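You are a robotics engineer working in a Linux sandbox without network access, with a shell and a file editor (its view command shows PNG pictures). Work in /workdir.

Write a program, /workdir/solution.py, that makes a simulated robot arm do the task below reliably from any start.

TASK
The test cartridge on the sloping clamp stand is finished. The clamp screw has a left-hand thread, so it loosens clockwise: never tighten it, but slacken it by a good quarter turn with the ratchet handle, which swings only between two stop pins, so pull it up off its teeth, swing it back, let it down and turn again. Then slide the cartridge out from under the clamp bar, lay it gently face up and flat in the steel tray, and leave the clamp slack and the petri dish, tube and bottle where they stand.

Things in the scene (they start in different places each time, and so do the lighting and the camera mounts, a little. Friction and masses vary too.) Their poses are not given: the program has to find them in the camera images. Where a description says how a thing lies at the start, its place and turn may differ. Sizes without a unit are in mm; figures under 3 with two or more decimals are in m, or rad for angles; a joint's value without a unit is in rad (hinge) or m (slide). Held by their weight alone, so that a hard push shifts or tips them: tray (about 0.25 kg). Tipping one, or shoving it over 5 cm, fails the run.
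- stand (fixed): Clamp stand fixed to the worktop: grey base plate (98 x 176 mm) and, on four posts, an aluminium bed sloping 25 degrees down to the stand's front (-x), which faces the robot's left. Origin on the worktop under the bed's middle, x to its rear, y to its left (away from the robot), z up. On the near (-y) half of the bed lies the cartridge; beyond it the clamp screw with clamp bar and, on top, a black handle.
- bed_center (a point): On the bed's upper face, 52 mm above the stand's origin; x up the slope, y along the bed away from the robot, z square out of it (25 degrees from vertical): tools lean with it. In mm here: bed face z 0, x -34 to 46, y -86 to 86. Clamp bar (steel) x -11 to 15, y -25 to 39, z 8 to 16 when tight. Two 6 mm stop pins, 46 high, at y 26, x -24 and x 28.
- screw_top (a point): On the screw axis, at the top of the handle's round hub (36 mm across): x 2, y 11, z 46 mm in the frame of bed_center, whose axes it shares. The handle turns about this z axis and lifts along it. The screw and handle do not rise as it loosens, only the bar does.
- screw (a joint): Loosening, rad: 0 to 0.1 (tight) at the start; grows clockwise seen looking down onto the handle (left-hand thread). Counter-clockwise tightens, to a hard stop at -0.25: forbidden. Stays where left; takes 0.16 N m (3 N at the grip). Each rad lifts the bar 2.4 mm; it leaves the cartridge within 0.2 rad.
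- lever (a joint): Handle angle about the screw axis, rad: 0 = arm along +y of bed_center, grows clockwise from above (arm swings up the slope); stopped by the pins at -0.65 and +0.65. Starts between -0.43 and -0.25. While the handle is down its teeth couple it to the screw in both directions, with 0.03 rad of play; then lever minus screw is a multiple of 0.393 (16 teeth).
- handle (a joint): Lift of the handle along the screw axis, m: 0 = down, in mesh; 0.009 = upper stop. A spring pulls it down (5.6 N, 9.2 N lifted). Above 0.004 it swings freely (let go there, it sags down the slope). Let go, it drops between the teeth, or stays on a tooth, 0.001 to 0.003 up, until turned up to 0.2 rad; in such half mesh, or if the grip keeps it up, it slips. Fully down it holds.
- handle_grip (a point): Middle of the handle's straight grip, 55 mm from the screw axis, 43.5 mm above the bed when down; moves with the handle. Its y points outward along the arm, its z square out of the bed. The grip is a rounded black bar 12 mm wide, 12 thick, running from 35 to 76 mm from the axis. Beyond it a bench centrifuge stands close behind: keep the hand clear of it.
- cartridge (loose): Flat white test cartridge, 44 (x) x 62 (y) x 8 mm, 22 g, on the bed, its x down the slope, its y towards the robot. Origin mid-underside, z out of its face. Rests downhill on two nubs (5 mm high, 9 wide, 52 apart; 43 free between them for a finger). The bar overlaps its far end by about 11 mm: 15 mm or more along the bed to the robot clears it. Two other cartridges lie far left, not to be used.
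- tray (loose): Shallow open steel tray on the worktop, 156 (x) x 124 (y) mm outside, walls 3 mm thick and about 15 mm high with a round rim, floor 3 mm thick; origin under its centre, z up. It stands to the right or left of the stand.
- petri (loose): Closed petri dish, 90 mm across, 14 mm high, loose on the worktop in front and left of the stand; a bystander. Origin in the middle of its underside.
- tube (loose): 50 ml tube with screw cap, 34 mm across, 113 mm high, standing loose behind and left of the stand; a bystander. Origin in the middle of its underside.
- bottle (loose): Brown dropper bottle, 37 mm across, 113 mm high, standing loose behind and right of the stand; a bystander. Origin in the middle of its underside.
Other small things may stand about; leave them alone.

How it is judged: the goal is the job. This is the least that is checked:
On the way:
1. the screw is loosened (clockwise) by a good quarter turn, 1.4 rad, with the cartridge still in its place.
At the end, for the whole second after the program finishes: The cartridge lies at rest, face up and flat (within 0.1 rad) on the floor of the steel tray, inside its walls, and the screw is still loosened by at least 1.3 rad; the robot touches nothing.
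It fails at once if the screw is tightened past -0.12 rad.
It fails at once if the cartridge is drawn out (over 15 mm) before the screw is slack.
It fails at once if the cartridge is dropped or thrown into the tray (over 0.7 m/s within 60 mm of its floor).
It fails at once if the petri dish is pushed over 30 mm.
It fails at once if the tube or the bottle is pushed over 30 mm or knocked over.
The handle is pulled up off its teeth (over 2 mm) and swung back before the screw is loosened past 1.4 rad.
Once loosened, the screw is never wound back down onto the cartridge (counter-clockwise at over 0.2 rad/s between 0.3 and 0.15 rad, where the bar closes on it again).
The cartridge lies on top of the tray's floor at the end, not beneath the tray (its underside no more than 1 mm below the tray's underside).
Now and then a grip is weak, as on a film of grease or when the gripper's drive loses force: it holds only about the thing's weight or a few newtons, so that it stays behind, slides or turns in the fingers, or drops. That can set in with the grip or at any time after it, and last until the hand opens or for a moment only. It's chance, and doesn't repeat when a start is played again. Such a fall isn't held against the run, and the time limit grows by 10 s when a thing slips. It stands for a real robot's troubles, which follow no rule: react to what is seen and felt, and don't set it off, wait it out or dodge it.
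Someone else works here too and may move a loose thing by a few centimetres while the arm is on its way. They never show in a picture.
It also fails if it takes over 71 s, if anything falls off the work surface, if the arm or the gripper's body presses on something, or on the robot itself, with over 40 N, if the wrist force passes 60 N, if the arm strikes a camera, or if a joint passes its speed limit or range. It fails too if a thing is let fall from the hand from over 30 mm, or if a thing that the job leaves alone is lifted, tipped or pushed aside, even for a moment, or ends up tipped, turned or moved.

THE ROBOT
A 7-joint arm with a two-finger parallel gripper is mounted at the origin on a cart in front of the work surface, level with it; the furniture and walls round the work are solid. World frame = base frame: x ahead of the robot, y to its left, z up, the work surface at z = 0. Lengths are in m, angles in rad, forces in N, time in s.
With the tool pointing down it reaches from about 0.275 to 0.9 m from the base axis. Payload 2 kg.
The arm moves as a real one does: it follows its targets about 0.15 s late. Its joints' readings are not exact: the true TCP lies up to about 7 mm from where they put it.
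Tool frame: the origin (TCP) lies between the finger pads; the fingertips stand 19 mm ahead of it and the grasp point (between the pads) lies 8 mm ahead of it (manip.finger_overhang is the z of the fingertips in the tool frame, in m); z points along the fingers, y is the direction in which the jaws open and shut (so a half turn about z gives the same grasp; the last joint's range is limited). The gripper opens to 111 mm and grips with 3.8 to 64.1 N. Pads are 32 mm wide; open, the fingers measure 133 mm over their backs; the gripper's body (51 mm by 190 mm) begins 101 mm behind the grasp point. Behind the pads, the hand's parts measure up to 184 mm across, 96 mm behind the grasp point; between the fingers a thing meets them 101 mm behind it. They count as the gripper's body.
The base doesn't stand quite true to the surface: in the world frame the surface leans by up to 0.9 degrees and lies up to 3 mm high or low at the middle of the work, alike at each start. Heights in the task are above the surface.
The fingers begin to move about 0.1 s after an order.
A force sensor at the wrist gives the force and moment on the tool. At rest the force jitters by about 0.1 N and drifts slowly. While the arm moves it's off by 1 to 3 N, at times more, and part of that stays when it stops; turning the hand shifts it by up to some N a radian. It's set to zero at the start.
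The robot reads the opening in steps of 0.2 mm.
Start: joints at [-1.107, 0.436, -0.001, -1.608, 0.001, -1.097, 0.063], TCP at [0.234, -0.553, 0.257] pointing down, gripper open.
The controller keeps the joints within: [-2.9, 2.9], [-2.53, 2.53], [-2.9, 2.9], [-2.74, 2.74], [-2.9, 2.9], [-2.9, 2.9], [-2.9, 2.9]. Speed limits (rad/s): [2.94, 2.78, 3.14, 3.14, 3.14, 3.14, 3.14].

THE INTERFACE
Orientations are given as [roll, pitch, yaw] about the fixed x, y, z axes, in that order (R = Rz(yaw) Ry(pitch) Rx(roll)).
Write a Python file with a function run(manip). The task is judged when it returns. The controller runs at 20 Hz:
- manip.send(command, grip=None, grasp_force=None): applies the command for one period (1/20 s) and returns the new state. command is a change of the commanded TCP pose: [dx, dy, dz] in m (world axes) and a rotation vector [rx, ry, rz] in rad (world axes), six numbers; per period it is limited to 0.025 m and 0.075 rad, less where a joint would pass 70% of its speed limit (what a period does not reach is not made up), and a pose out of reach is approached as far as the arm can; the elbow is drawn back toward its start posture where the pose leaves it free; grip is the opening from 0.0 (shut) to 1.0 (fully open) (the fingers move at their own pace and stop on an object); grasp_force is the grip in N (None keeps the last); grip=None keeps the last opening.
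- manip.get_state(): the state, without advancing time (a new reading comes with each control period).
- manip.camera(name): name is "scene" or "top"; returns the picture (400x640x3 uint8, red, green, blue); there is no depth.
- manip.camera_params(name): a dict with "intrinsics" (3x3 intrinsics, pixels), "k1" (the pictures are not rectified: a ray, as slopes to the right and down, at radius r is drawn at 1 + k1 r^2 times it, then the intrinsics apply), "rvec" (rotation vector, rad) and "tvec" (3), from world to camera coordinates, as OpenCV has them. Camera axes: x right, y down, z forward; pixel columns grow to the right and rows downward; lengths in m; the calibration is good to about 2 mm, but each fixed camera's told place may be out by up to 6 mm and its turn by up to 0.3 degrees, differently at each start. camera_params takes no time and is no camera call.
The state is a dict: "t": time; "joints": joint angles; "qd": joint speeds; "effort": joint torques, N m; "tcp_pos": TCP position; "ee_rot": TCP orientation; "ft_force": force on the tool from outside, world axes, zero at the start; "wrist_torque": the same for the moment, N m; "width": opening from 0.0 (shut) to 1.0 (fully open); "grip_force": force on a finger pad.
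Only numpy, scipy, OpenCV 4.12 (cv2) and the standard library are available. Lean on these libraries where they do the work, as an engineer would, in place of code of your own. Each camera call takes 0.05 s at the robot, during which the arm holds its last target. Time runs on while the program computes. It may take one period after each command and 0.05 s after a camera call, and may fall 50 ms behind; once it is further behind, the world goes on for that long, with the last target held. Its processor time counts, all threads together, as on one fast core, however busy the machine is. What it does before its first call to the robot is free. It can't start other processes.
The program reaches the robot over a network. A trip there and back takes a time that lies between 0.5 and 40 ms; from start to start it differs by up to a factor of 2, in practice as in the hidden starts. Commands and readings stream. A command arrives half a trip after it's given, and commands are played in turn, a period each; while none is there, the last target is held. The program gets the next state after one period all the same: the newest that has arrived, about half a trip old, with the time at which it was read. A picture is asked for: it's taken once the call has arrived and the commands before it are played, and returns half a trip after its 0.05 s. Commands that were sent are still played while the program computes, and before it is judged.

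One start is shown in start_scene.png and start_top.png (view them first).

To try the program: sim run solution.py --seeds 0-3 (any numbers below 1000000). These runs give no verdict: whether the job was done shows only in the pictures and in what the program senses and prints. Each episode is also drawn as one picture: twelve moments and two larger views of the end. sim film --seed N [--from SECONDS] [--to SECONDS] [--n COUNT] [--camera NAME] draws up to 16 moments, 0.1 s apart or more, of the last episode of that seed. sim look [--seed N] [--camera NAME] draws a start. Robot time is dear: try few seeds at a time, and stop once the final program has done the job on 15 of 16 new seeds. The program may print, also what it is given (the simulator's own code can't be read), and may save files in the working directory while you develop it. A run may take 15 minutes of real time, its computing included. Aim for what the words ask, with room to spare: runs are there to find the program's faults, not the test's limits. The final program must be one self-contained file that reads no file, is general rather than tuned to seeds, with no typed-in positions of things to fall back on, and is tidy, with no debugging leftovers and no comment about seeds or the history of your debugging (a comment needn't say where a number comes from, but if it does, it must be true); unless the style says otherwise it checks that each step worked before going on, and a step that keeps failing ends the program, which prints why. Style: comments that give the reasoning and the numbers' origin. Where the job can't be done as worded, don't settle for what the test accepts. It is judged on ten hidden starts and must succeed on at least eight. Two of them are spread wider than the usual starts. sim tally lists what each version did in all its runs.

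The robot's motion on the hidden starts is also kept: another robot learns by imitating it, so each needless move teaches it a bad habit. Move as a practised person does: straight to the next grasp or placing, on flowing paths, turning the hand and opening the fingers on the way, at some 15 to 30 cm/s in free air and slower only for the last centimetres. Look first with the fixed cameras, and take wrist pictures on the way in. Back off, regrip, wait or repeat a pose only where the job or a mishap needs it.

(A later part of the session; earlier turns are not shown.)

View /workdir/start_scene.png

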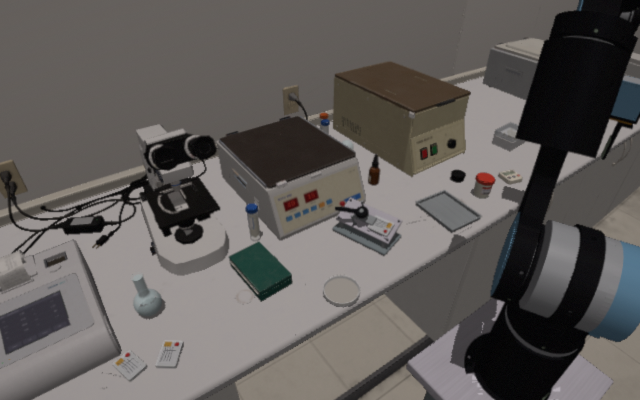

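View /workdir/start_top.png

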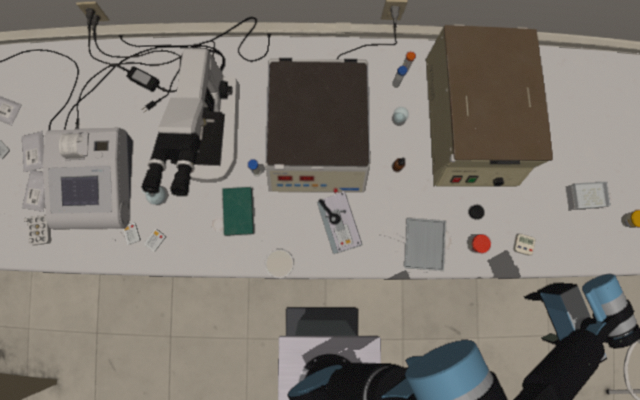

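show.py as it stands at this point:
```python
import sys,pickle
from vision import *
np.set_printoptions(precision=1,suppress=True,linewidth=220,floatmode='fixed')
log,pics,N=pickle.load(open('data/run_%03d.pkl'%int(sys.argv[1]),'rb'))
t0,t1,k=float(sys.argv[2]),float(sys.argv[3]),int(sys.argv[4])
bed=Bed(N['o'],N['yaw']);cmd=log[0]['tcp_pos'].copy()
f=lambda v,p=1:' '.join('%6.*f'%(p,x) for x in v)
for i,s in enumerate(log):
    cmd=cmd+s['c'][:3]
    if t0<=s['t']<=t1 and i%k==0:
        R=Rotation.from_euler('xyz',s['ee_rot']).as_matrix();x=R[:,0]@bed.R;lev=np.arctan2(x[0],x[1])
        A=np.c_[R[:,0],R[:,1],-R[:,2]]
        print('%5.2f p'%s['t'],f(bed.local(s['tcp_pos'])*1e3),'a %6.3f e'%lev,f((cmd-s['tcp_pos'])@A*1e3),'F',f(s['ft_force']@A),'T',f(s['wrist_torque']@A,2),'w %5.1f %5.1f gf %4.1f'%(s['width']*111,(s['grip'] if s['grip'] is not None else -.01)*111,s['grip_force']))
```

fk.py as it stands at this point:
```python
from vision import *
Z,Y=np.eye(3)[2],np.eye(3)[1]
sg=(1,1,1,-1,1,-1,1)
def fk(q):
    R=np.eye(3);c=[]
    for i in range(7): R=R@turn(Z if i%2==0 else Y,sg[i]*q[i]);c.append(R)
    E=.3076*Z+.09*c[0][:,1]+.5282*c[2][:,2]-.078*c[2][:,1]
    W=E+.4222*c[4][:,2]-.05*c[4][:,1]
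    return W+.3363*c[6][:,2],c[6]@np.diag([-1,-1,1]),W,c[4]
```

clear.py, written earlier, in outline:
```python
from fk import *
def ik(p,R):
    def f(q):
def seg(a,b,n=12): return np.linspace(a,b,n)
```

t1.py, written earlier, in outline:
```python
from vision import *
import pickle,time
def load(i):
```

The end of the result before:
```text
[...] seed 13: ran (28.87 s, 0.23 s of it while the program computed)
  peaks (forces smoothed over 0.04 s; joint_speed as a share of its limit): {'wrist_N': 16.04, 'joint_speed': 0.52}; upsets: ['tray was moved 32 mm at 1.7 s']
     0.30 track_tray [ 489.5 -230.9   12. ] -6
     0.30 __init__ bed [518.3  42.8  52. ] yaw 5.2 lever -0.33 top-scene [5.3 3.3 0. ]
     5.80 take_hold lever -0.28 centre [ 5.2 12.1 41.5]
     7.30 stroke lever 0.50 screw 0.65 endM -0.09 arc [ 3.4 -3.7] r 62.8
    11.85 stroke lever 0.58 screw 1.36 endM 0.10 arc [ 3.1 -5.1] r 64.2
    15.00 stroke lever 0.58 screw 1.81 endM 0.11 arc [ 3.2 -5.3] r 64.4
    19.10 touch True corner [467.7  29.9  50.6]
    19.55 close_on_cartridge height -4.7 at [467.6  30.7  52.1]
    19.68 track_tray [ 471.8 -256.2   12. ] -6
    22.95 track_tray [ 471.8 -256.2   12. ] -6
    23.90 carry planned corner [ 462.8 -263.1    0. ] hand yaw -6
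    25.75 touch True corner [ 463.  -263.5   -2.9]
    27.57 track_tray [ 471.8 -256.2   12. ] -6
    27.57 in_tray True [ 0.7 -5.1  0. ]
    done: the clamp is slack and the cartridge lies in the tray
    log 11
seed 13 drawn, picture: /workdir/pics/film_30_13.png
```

```bash
cd /workdir; python3 plot.py 11 5.0 15.3; cp z.png z1.png; python3 plot.py 9 5 13.2; cp z.png z2.png; python3 show.py 6 21.7 23 1 | cut -c1-150; cat > st.py <<'E'
import pickle,sys
from fk import *
np.set_printoptions(precision=1,suppress=True,linewidth=200)
for r in map(int,sys.argv[1:]):
    log,pics,N=pickle.load(open('data/run_%03d.pkl'%r,'rb'))
    from clear import clearance
    cam=View(pics[1][2],pics[1][3]).eye;d=[];C=[]
    for s in log[::2]:
        q=s['joints'];R=np.eye(3);c=[]
        for i in range(3): R=R@turn(Z if i%2==0 else Y,sg[i]*q[i]);c.append(R)
        E=.3076*Z+.09*c[0][:,1]+.5282*c[2][:,2];d.append(min(np.linalg.norm(E+k*c[2][:,1]-cam) for k in(0,.12)));C.append(clearance(q))
    qd=np.array([abs(s['qd']).max() for s in log])
    print(r,'cam %.2f'%min(d),'eye,cf',np.min(C,0)*1e3,'qd %.1f at %.1f'%(qd.max(),log[qd.argmax()]['t']),log[qd.argmax()]['joints'])
E
python3 st.py 4 5 6 7 8 9 10 11
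```

View /workdir/z1.png

View /workdir/z2.png

```text
21.70 p  194.5  109.2 -120.3 a -0.179 e   -0.7   -0.3   -1.5 F   -1.7   -0.2    0.4 T   0.01  -0.33   0.03 w  42.7  -1.1 gf 15.0
21.75 p  194.3  109.2 -120.5 a -0.179 e   -0.8   -0.3   -1.5 F   -1.8   -0.6   -0.0 T   0.01  -0.34   0.03 w  42.7  -1.1 gf 15.0
21.80 p  194.1  109.2 -120.8 a -0.179 e   -0.8   -0.2   -1.5 F   -1.7   -0.4    0.3 T   0.02  -0.33   0.03 w  42.7  -1.1 gf 15.0
21.85 p  194.0  109.1 -121.1 a -0.180 e   -0.7   -0.2   -1.5 F   -1.5   -0.6    0.8 T   0.02  -0.33   0.03 w  42.7  -1.1 gf 15.0
21.90 p  193.9  109.2 -121.3 a -0.179 e   -0.7   -0.3   -1.5 F   -1.4   -0.5    0.9 T   0.02  -0.32   0.03 w  42.7  -1.1 gf 15.0
21.95 p  193.9  109.1 -121.6 a -0.179 e   -0.7   -0.3   -1.5 F   -1.7   -0.9    0.5 T   0.03  -0.30   0.01 w  42.7  -1.1 gf 15.0
22.00 p  193.8  109.1 -121.9 a -0.179 e   -0.7   -0.4   -1.5 F   -1.4   -0.8    1.0 T   0.03  -0.30   0.01 w  42.7  -1.1 gf 15.0
22.05 p  193.7  109.1 -122.2 a -0.179 e   -0.7   -0.4   -1.5 F   -1.1   -0.3    1.1 T   0.03  -0.29   0.02 w  42.7  -1.1 gf 15.0
22.10 p  193.5  109.1 -122.4 a -0.179 e   -0.7   -0.4   -1.5 F   -1.1   -0.6    1.0 T   0.03  -0.28   0.02 w  42.7  -1.1 gf 15.0
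22.15 p  193.4  109.2 -122.7 a -0.179 e   -0.7   -0.4   -1.5 F   -1.1   -0.9    3.3 T   0.13  -0.23   0.02 w  42.7  -1.1 gf 15.0
22.20 p  193.4  109.2 -122.9 a -0.179 e   -0.7   -0.4   -1.6 F   -0.4   -1.6    9.1 T   0.38  -0.15  -0.03 w  42.7  -1.1 gf 15.0
22.25 p  193.3  109.2 -123.0 a -0.179 e   -0.1   -0.4    0.8 F   -0.2   -1.8   12.1 T   0.53  -0.15  -0.04 w  42.7  -1.1 gf 15.0
22.30 p  193.3  109.2 -123.1 a -0.179 e   -0.1   -0.4    0.8 F   -0.0   -2.0   11.8 T   0.55  -0.04  -0.03 w  42.7  -1.1 gf 15.0
22.35 p  193.3  109.2 -123.0 a -0.179 e   -0.1   -0.4    0.8 F    0.4   -2.0    9.2 T   0.50   0.02  -0.04 w  42.7  -1.1 gf 15.0
22.40 p  193.4  109.1 -122.9 a -0.179 e   -0.1   -0.4    0.6 F    0.1   -0.8    3.7 T   0.13  -0.00  -0.02 w  42.7  54.0 gf 15.0
22.45 p  193.4  108.9 -122.9 a -0.179 e    0.1   -0.4    0.5 F   -0.4   -0.4    1.9 T   0.01  -0.16   0.01 w  42.7  54.0 gf 15.0
22.50 p  193.3  108.4 -122.9 a -0.180 e    0.5   -0.2    0.5 F   -1.7   -0.3    0.4 T   0.02  -0.33   0.02 w  47.2  54.0 gf  0.0
22.55 p  193.3  108.1 -122.9 a -0.180 e    0.8   -0.0    0.4 F   -1.8   -0.7    0.5 T   0.02  -0.34   0.03 w  51.5  54.0 gf  0.0
22.60 p  193.3  108.1 -122.8 a -0.180 e    1.0   -0.0    0.9 F   -1.8   -0.5    0.5 T   0.02  -0.33   0.04 w  53.2  -1.1 gf  0.0
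22.65 p  193.4  108.1 -122.7 a -0.180 e    1.4   -0.1    2.4 F   -1.6   -0.8    0.2 T   0.02  -0.33   0.02 w  53.7  -1.1 gf  0.0
22.70 p  193.6  108.1 -122.3 a -0.180 e    2.0   -0.1    4.8 F   -1.5   -0.9   -0.4 T   0.01  -0.34   0.02 w  53.9  -1.1 gf  0.0
22.75 p  194.0  108.1 -121.4 a -0.180 e    2.8   -0.0    7.8 F   -1.6   -0.8   -0.6 T   0.01  -0.34   0.03 w  53.9  -1.1 gf  0.0
22.80 p  194.7  108.0 -119.8 a -0.181 e    3.7   -0.0   11.1 F   -1.4   -1.1    0.1 T   0.02  -0.34   0.02 w  53.9  -1.1 gf  0.0
22.85 p  196.0  108.0 -117.2 a -0.180 e    4.4   -0.0   14.5 F   -2.4   -1.6    0.0 T   0.00  -0.35   0.02 w  53.9  -1.1 gf  0.0
22.90 p  197.7  108.0 -113.5 a -0.180 e    4.3   -0.0   18.0 F   -2.0   -1.6   -0.2 T   0.01  -0.33   0.01 w  53.9  -1.1 gf  0.0
22.95 p  200.0  107.9 -108.6 a -0.179 e    3.4   -0.1   21.4 F   -2.5   -0.7   -0.1 T  -0.00  -0.33   0.03 w  53.9  -1.1 gf  0.0
23.00 p  202.9  107.7 -102.7 a -0.179 e    2.0   -0.1   24.8 F   -2.5   -0.5   -0.7 T  -0.00  -0.32   0.01 w  53.9  -1.1 gf  0.0
4 cam 0.17 eye,cf [51.9 35.2] qd 0.7 at 9.3 [ 0.9  0.7 -0.5 -2.1 -0.5 -0.2  0.5]
5 cam 0.23 eye,cf [101.3  17. ] qd 1.6 at 18.9 [ 0.3  0.4 -0.4 -2.1 -0.1 -0.4 -0. ]
6 cam 0.28 eye,cf [105.8  27.4] qd 1.7 at 19.0 [-0.   0.3 -0.2 -2.2 -0.2 -0.4  0.1]
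7 cam 0.20 eye,cf [118.8  72.5] qd 2.1 at 17.9 [-0.1  0.1  0.2 -2.7 -1.9 -0.3  1.3]
8 cam 0.18 eye,cf [122.6  54.1] qd 0.7 at 8.5 [ 0.6  0.7 -0.5 -2.1 -0.5 -0.3  0.6]
9 cam 0.18 eye,cf [78.8 23. ] qd 0.6 at 3.1 [-0.1  0.1  0.1 -2.4 -0.7 -0.4  0.1]
10 cam 0.21 eye,cf [138.7  52.7] qd 1.9 at 19.3 [ 0.4  0.3 -0.5 -2.2 -0.  -0.3 -0.1]
11 cam 0.20 eye,cf [89.6 16. ] qd 1.5 at 21.8 [ 0.2  0.3 -0.4 -2.2 -0.1 -0.3 -0. ]
```

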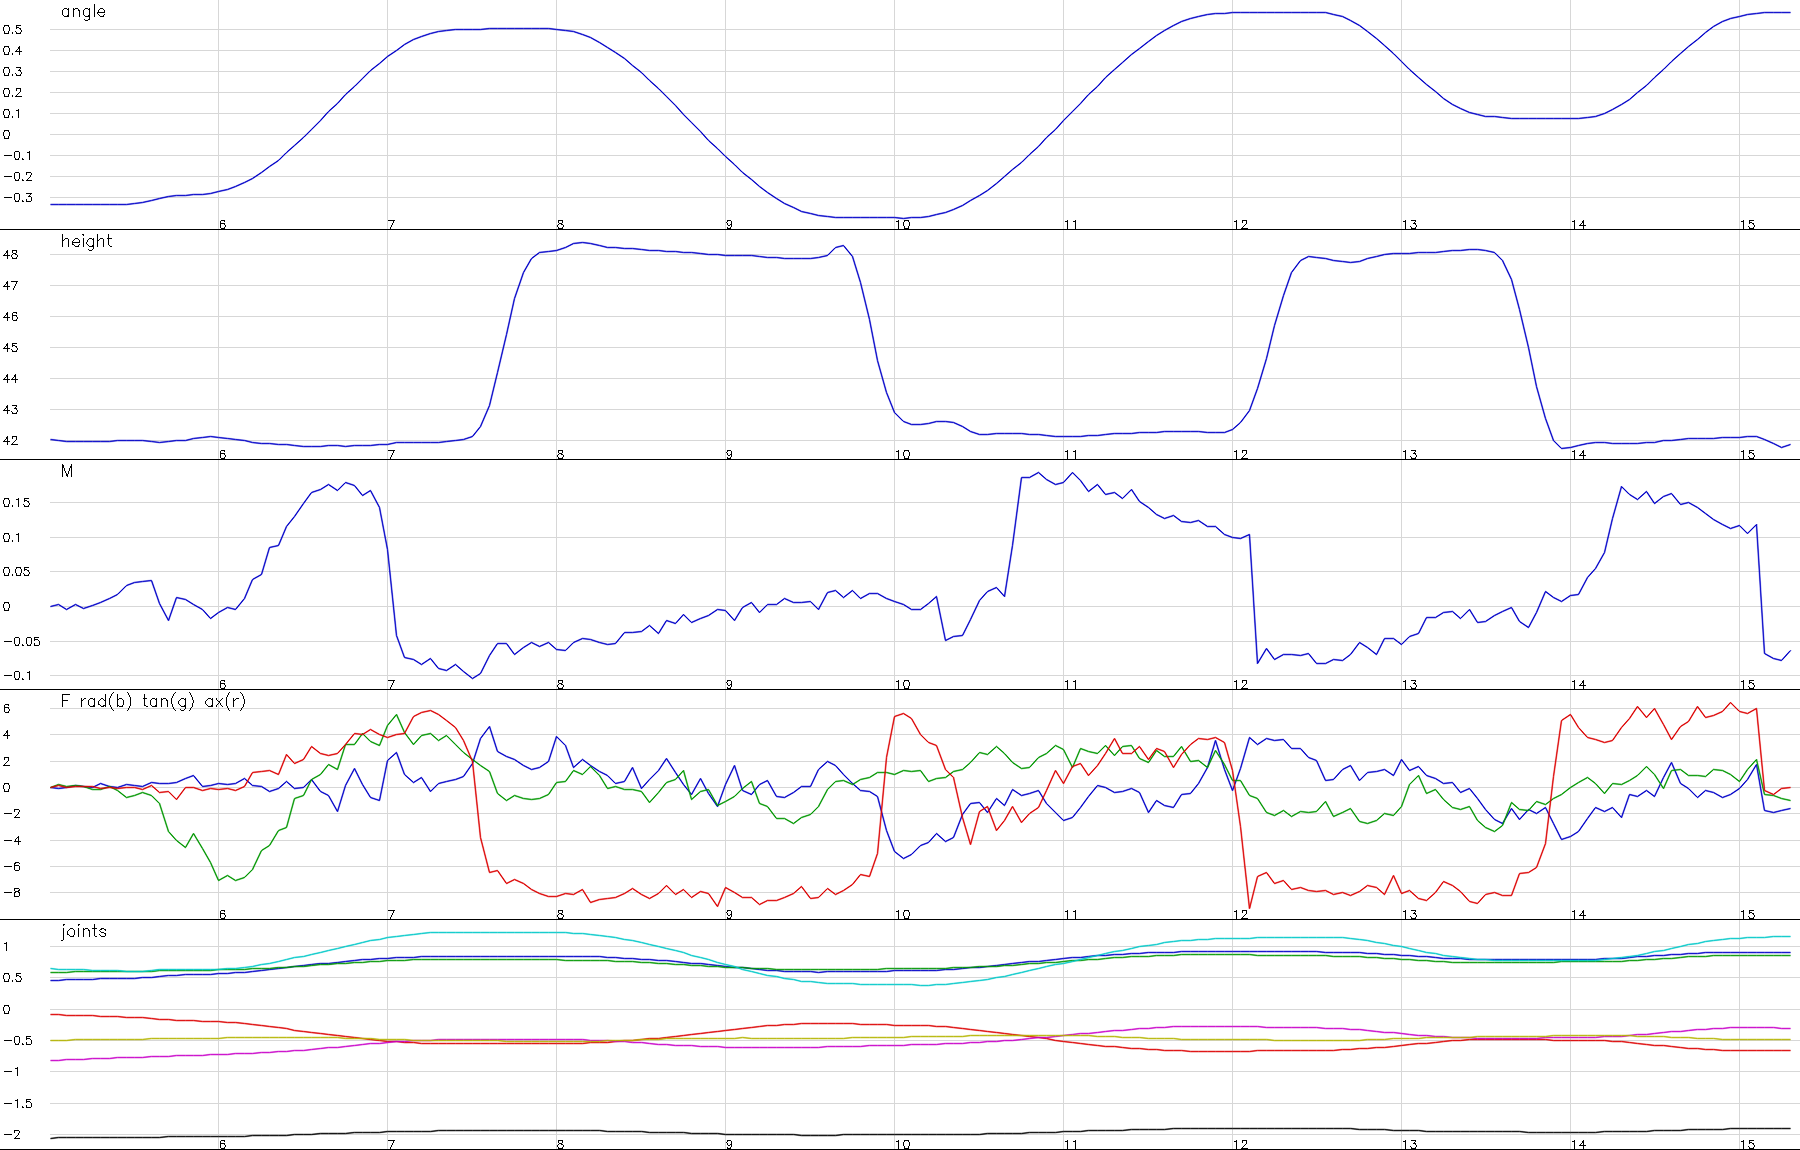

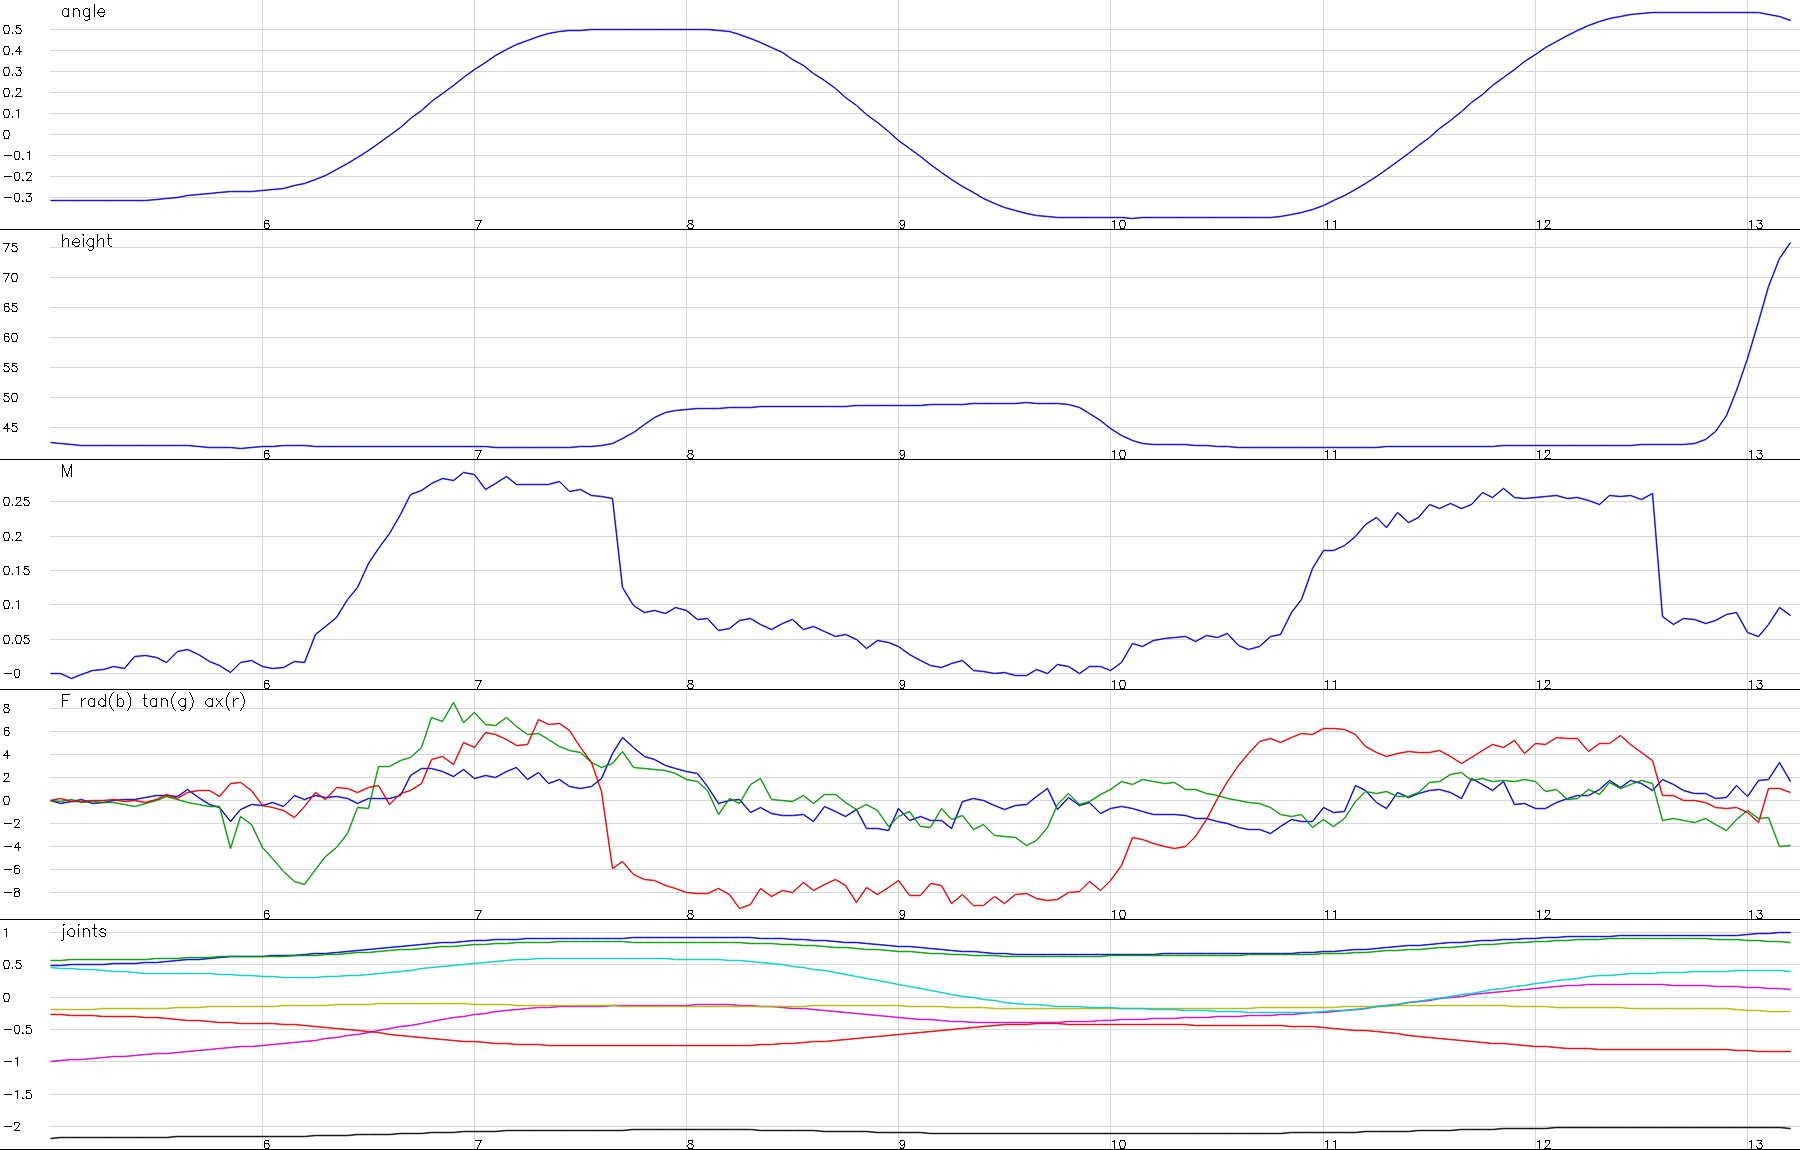

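```bash
cd /workdir; python3 show.py 6 16.1 18.2 1 | cut -c1-150; python3 show.py 5 16.3 18.2 2 | cut -c1-150; cat > o2.py <<'E'
from fk import *
import pickle
T=[]
for r,i in ((4,2),(8,4)):
    log,pics,N=pickle.load(open('data/run_%03d.pkl'%r,'rb'))
    st,n,im,p=pics[i];v=View(im,p);q=st['joints'];R=np.eye(3);c=[]
    for k in range(3): R=R@turn(Z if k%2==0 else Y,sg[k]*q[k]);c.append(R)
    E=.3076*Z+.09*c[0][:,1]+.5282*c[2][:,2];c=c[2]
    a=cv2.resize((255*(im[150:,:420,::-1]/255.)**.6).astype(np.uint8),None,fx=2.2,fy=2.2)
    px=lambda X:tuple(((v.project(X)-[0,150]+.5)*2.2).astype(int))
    for s in(-.08,0,.12):
        for t in np.arange(0,6.28,.1): cv2.circle(a,px(E+s*c[:,1]+.07*(np.cos(t)*c[:,0]+np.sin(t)*c[:,2])),2,(0,255,0),-1)
    cv2.circle(a,px(View(pics[1][2],pics[1][3]).eye),5,(0,0,255),-1);print(E,c[:,1],View(pics[1][2],pics[1][3]).eye)
    T.append(a)
cv2.imwrite('z.png',np.hstack(T))
from t1 import load
print(np.array([load(i)[1].eye for i in range(16)]).round(3).T)
E
python3 o2.py
```

View /workdir/z.png

```text
16.10 p    7.8  -34.8   17.4 a  0.000 e   -0.7   -0.6   -1.3 F   -1.8   -0.6    0.1 T   0.48  -0.30   0.03 w  58.0  -1.1 gf  0.0
16.15 p    7.8  -34.8   17.1 a -0.000 e   -0.7   -0.6   -1.3 F   -1.6   -0.9    0.3 T   0.48  -0.30   0.03 w  58.0  -1.1 gf  0.0
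16.20 p    7.8  -34.8   16.8 a -0.000 e   -0.7   -0.6   -1.3 F   -1.5   -1.0   -0.2 T   0.48  -0.31   0.02 w  58.0  -1.1 gf  0.0
16.25 p    7.8  -34.7   16.5 a -0.000 e   -0.7   -0.6   -1.3 F   -1.9   -0.5    4.7 T   0.45  -0.39   0.01 w  58.0  -1.1 gf  2.3
16.30 p    7.8  -34.7   16.4 a -0.000 e    0.1   -0.6    1.7 F   -2.2   -0.1   12.9 T   0.43  -0.58   0.00 w  58.0  -1.1 gf  6.2
16.35 p    7.8  -34.7   16.4 a -0.001 e    0.1   -0.6    1.7 F   -1.4    0.1   10.0 T   0.37  -0.34  -0.01 w  58.0  -1.1 gf  5.2
16.40 p    7.8  -34.8   16.6 a -0.001 e    0.1   -0.6    1.4 F    0.0   -0.2    1.7 T   0.42   0.06  -0.03 w  58.0  -1.1 gf  1.1
16.45 p    7.8  -35.1   16.8 a -0.001 e    0.3   -0.6    1.2 F   -1.1   -0.9   -0.2 T   0.50  -0.30   0.03 w  58.0   0.0 gf  0.0
16.50 p    8.0  -35.4   17.0 a -0.001 e    0.6   -0.9    0.9 F   -1.5   -0.9    0.1 T   0.47  -0.32   0.02 w  58.0   0.0 gf  0.0
16.55 p    8.1  -35.5   17.2 a -0.001 e    0.6   -0.9    0.7 F   -1.4   -1.3   -0.1 T   0.47  -0.30   0.03 w  53.2   0.0 gf  0.0
16.60 p    8.0  -35.4   17.5 a -0.001 e    0.4   -0.9    0.4 F   -1.7   -0.7   -0.2 T   0.47  -0.33   0.01 w  43.7   0.0 gf 14.7
16.65 p    8.0  -35.2   17.8 a -0.001 e    0.2   -0.8    0.2 F   -1.6   -1.2   -0.0 T   0.51  -0.32   0.03 w  43.7   0.0 gf 15.0
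16.70 p    8.0  -35.1   18.0 a -0.000 e    0.0   -0.8    0.1 F   -1.5   -1.2   -0.5 T   0.51  -0.31   0.02 w  43.7   0.0 gf 15.0
16.88 p    7.9  -34.8   18.4 a -0.000 e   -0.9   -0.6   -0.1 F   -1.4   -0.9   -0.6 T   0.51  -0.32   0.03 w  43.7  -1.1 gf 15.0
16.93 p    7.8  -34.9   18.5 a -0.000 e   -2.4   -0.5    0.4 F   -1.8   -1.1   -0.5 T   0.51  -0.31   0.03 w  43.7  -1.1 gf 15.0
16.98 p    7.8  -35.0   18.6 a  0.000 e   -4.3   -0.2    1.0 F   -1.6   -1.0   -0.7 T   0.50  -0.31   0.03 w  43.7  -1.1 gf 15.0
17.02 p    7.7  -35.5   18.8 a  0.000 e   -5.9    0.1    1.3 F   -0.9   -1.1   -0.7 T   0.52  -0.28   0.03 w  43.7  -1.1 gf 15.0
17.07 p    8.0  -36.8   18.9 a  0.001 e   -6.7   -0.0    1.6 F   -0.8   -1.8   -0.6 T   0.52  -0.28   0.03 w  43.7  -1.1 gf 15.0
17.12 p    8.4  -38.8   18.9 a  0.001 e   -6.7   -0.3    1.7 F   -1.4   -1.3   -0.2 T   0.49  -0.31   0.01 w  43.7  -1.1 gf 15.0
17.18 p    8.6  -41.1   19.0 a  0.000 e   -6.6   -0.3    1.7 F   -1.0   -0.3    0.5 T   0.49  -0.32   0.02 w  43.7  -1.1 gf 15.0
17.23 p    8.7  -43.4   19.2 a -0.000 e   -6.4   -0.2    1.9 F   -1.3   -0.7    0.3 T   0.51  -0.31   0.03 w  43.7  -1.1 gf 15.0
17.27 p    8.8  -45.6   19.4 a -0.000 e   -6.0   -0.1    2.4 F   -0.7   -0.7   -1.0 T   0.51  -0.31   0.02 w  43.7  -1.1 gf 15.0
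17.32 p    8.9  -47.7   19.8 a -0.001 e   -5.4   -0.0    3.1 F   -1.0   -1.1   -0.1 T   0.50  -0.33   0.02 w  43.7  -1.1 gf 15.0
17.38 p    8.9  -49.7   20.3 a -0.001 e   -4.7    0.1    3.9 F   -1.5   -0.4   -0.3 T   0.48  -0.33   0.02 w  43.7  -1.1 gf 15.0
17.43 p    8.7  -51.5   21.1 a -0.001 e   -4.1    0.3    4.6 F   -1.6   -0.6   -0.6 T   0.51  -0.33   0.01 w  43.7  -1.1 gf 15.0
17.48 p    8.9  -53.3   22.2 a -0.001 e   -3.6    0.3    5.0 F   -1.9   -0.3   -1.8 T   0.50  -0.33   0.02 w  43.7  -1.1 gf 15.0
17.52 p    9.2  -54.8   23.6 a -0.001 e   -1.8    1.2    5.7 F   -2.0   -1.1   -1.5 T   0.50  -0.32   0.02 w  43.7  -1.1 gf 15.0
17.57 p    9.4  -56.2   25.2 a -0.001 e    0.0    2.7    7.3 F   -1.7   -1.3   -0.6 T   0.53  -0.33   0.02 w  43.7  -1.1 gf 15.0
17.62 p   10.0  -57.2   27.2 a -0.001 e    1.7    4.3    9.7 F   -1.0   -1.4   -0.8 T   0.55  -0.31   0.02 w  43.7  -1.1 gf 15.0
17.68 p   11.6  -58.1   29.6 a -0.002 e    3.4    5.4   12.9 F   -1.3   -0.8   -1.1 T   0.53  -0.34   0.02 w  43.7  -1.1 gf 15.0
17.73 p   13.8  -58.5   32.9 a -0.002 e    4.8    6.5   16.2 F   -1.8   -1.5   -1.3 T   0.52  -0.36   0.02 w  43.7  -1.1 gf 15.0
17.77 p   16.3  -58.6   37.5 a -0.002 e    5.7    7.9   19.5 F   -2.0   -2.9   -1.0 T   0.53  -0.34   0.03 w  43.7  -1.1 gf 15.0
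17.82 p   19.0  -58.3   43.4 a -0.001 e    6.3    9.4   22.4 F   -1.0   -2.1   -2.6 T   0.54  -0.32   0.04 w  43.7  -1.1 gf 15.0
17.88 p   22.1  -58.1   50.4 a -0.002 e    6.9   11.2   23.4 F   -2.4   -1.8   -2.3 T   0.52  -0.31   0.02 w  43.7  -1.1 gf 15.0
17.93 p   25.6  -58.0   58.2 a -0.003 e    7.6   13.2   22.0 F   -0.8   -2.4   -0.5 T   0.54  -0.33   0.03 w  43.7  -1.1 gf 15.0
17.98 p   29.4  -57.6   66.5 a -0.006 e    8.2   15.4   18.4 F    0.3   -1.8   -0.6 T   0.53  -0.33   0.02 w  43.7  -1.1 gf 15.0
18.02 p   33.5  -57.1   74.4 a -0.008 e    8.8   17.8   13.2 F    0.4   -0.9    0.9 T   0.53  -0.32   0.03 w  43.7  -1.1 gf 15.0
18.07 p   38.2  -55.9   81.2 a -0.011 e    9.3   20.3    7.5 F   -1.3   -1.6    0.6 T   0.49  -0.39   0.03 w  43.7  -1.1 gf 15.0
18.12 p   43.5  -53.7   86.9 a -0.014 e    9.3   23.2    1.2 F   -2.5   -1.5    0.6 T   0.52  -0.32   0.03 w  43.7  -1.1 gf 15.0
18.18 p   49.7  -50.8   90.5 a -0.018 e    9.2   25.7   -4.9 F   -1.4   -2.2    0.1 T   0.50  -0.32   0.03 w  43.7  -1.1 gf 15.0
16.35 p    7.4  -36.3   17.3 a  0.000 e   -0.5   -0.7   -1.3 F    1.6    0.6    0.2 T   0.44  -0.20   0.01 w  58.0  -1.1 gf  0.1
16.45 p    7.4  -36.2   16.9 a -0.000 e    0.2   -0.7    1.7 F    1.2    0.8   11.9 T   0.77  -0.55   0.05 w  58.0  -1.1 gf  5.5
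16.55 p    7.4  -36.3   17.3 a -0.000 e    0.1   -0.7    1.3 F    1.6    1.3    2.0 T   0.49  -0.30   0.04 w  58.0  -1.1 gf  0.9
16.65 p    7.2  -36.2   18.1 a -0.001 e   -0.1   -0.5    0.6 F    2.4    0.4    0.0 T   0.45  -0.19   0.02 w  58.0   0.0 gf  0.0
16.75 p    7.2  -36.3   18.6 a -0.001 e   -0.2   -0.5    0.1 F    2.1    0.8    0.1 T   0.43  -0.21   0.01 w  43.7   0.0 gf 14.8
16.85 p    7.3  -36.3   18.8 a -0.000 e   -0.2   -0.6   -0.1 F    2.0    0.4    0.1 T   0.47  -0.21   0.02 w  43.7   0.0 gf 15.0
17.07 p    7.4  -36.3   19.2 a  0.000 e   -2.5   -0.5    0.2 F    2.0    0.3   -0.1 T   0.47  -0.23   0.01 w  43.7  -1.1 gf 15.0
17.17 p    7.4  -36.9   19.4 a  0.001 e   -6.0   -0.2    1.2 F    2.2    0.2    0.3 T   0.47  -0.18   0.02 w  43.7  -1.1 gf 15.0
17.27 p    7.9  -40.4   19.4 a  0.001 e   -6.6   -0.3    1.7 F    2.2    1.0   -0.1 T   0.46  -0.20   0.01 w  43.7  -1.1 gf 15.0
17.37 p    8.4  -45.1   19.4 a -0.000 e   -6.0   -0.3    2.1 F    2.1    0.6    0.5 T   0.47  -0.21   0.02 w  43.7  -1.1 gf 15.0
17.47 p    8.5  -49.4   20.0 a -0.001 e   -5.1   -0.2    3.3 F    2.6    0.8   -0.9 T   0.47  -0.21   0.03 w  43.7  -1.1 gf 15.0
17.57 p    8.8  -53.3   21.4 a -0.001 e   -3.7   -0.2    4.8 F    2.0    0.0    0.6 T   0.48  -0.24   0.02 w  43.7  -1.1 gf 15.0
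17.67 p    8.9  -56.1   24.1 a -0.000 e   -1.9    1.0    5.9 F    2.9    0.1   -0.5 T   0.48  -0.22   0.03 w  43.7  -1.1 gf 15.0
17.77 p    9.8  -58.6   27.7 a -0.001 e    1.7    4.1    9.9 F    3.2    0.3   -0.6 T   0.50  -0.22   0.02 w  43.7  -1.1 gf 15.0
17.87 p   13.1  -60.4   33.6 a -0.002 e    5.3    6.9   16.3 F    1.9    0.1   -0.7 T   0.50  -0.25   0.02 w  43.7  -1.1 gf 15.0
17.97 p   18.4  -60.5   44.2 a  0.000 e    7.1    9.7   22.6 F    2.3   -0.5   -0.8 T   0.50  -0.23   0.03 w  43.7  -1.1 gf 15.0
18.07 p   25.2  -60.1   59.1 a -0.000 e    8.0   13.7   22.0 F    2.5    0.3    0.1 T   0.50  -0.24   0.01 w  43.7  -1.1 gf 15.0
18.17 p   33.5  -58.8   75.3 a -0.001 e    7.9   18.6   13.1 F    3.2    0.2   -0.2 T   0.49  -0.22   0.01 w  43.7  -1.1 gf 15.0
[0.12761878 0.35947653 0.68387824] [-0.41233557  0.79951923 -0.43674751] [-0.0936232   0.55933776  0.74435076]
[0.0103784  0.32237789 0.73545514] [-0.76020065  0.60213865 -0.24397546] [-0.12241224  0.56450987  0.76277608]
[[-0.11  -0.094 -0.114 -0.105 -0.098 -0.103 -0.092 -0.124 -0.125 -0.113
  -0.123 -0.122 -0.093 -0.105 -0.104 -0.128]
 [ 0.541  0.559  0.541  0.552  0.563  0.569  0.569  0.548  0.56   0.573
   0.562  0.565  0.556  0.559  0.557  0.554]
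 [ 0.742  0.744  0.75   0.755  0.766  0.743  0.767  0.739  0.762  0.742
   0.741  0.763  0.757  0.744  0.74   0.739]]
```

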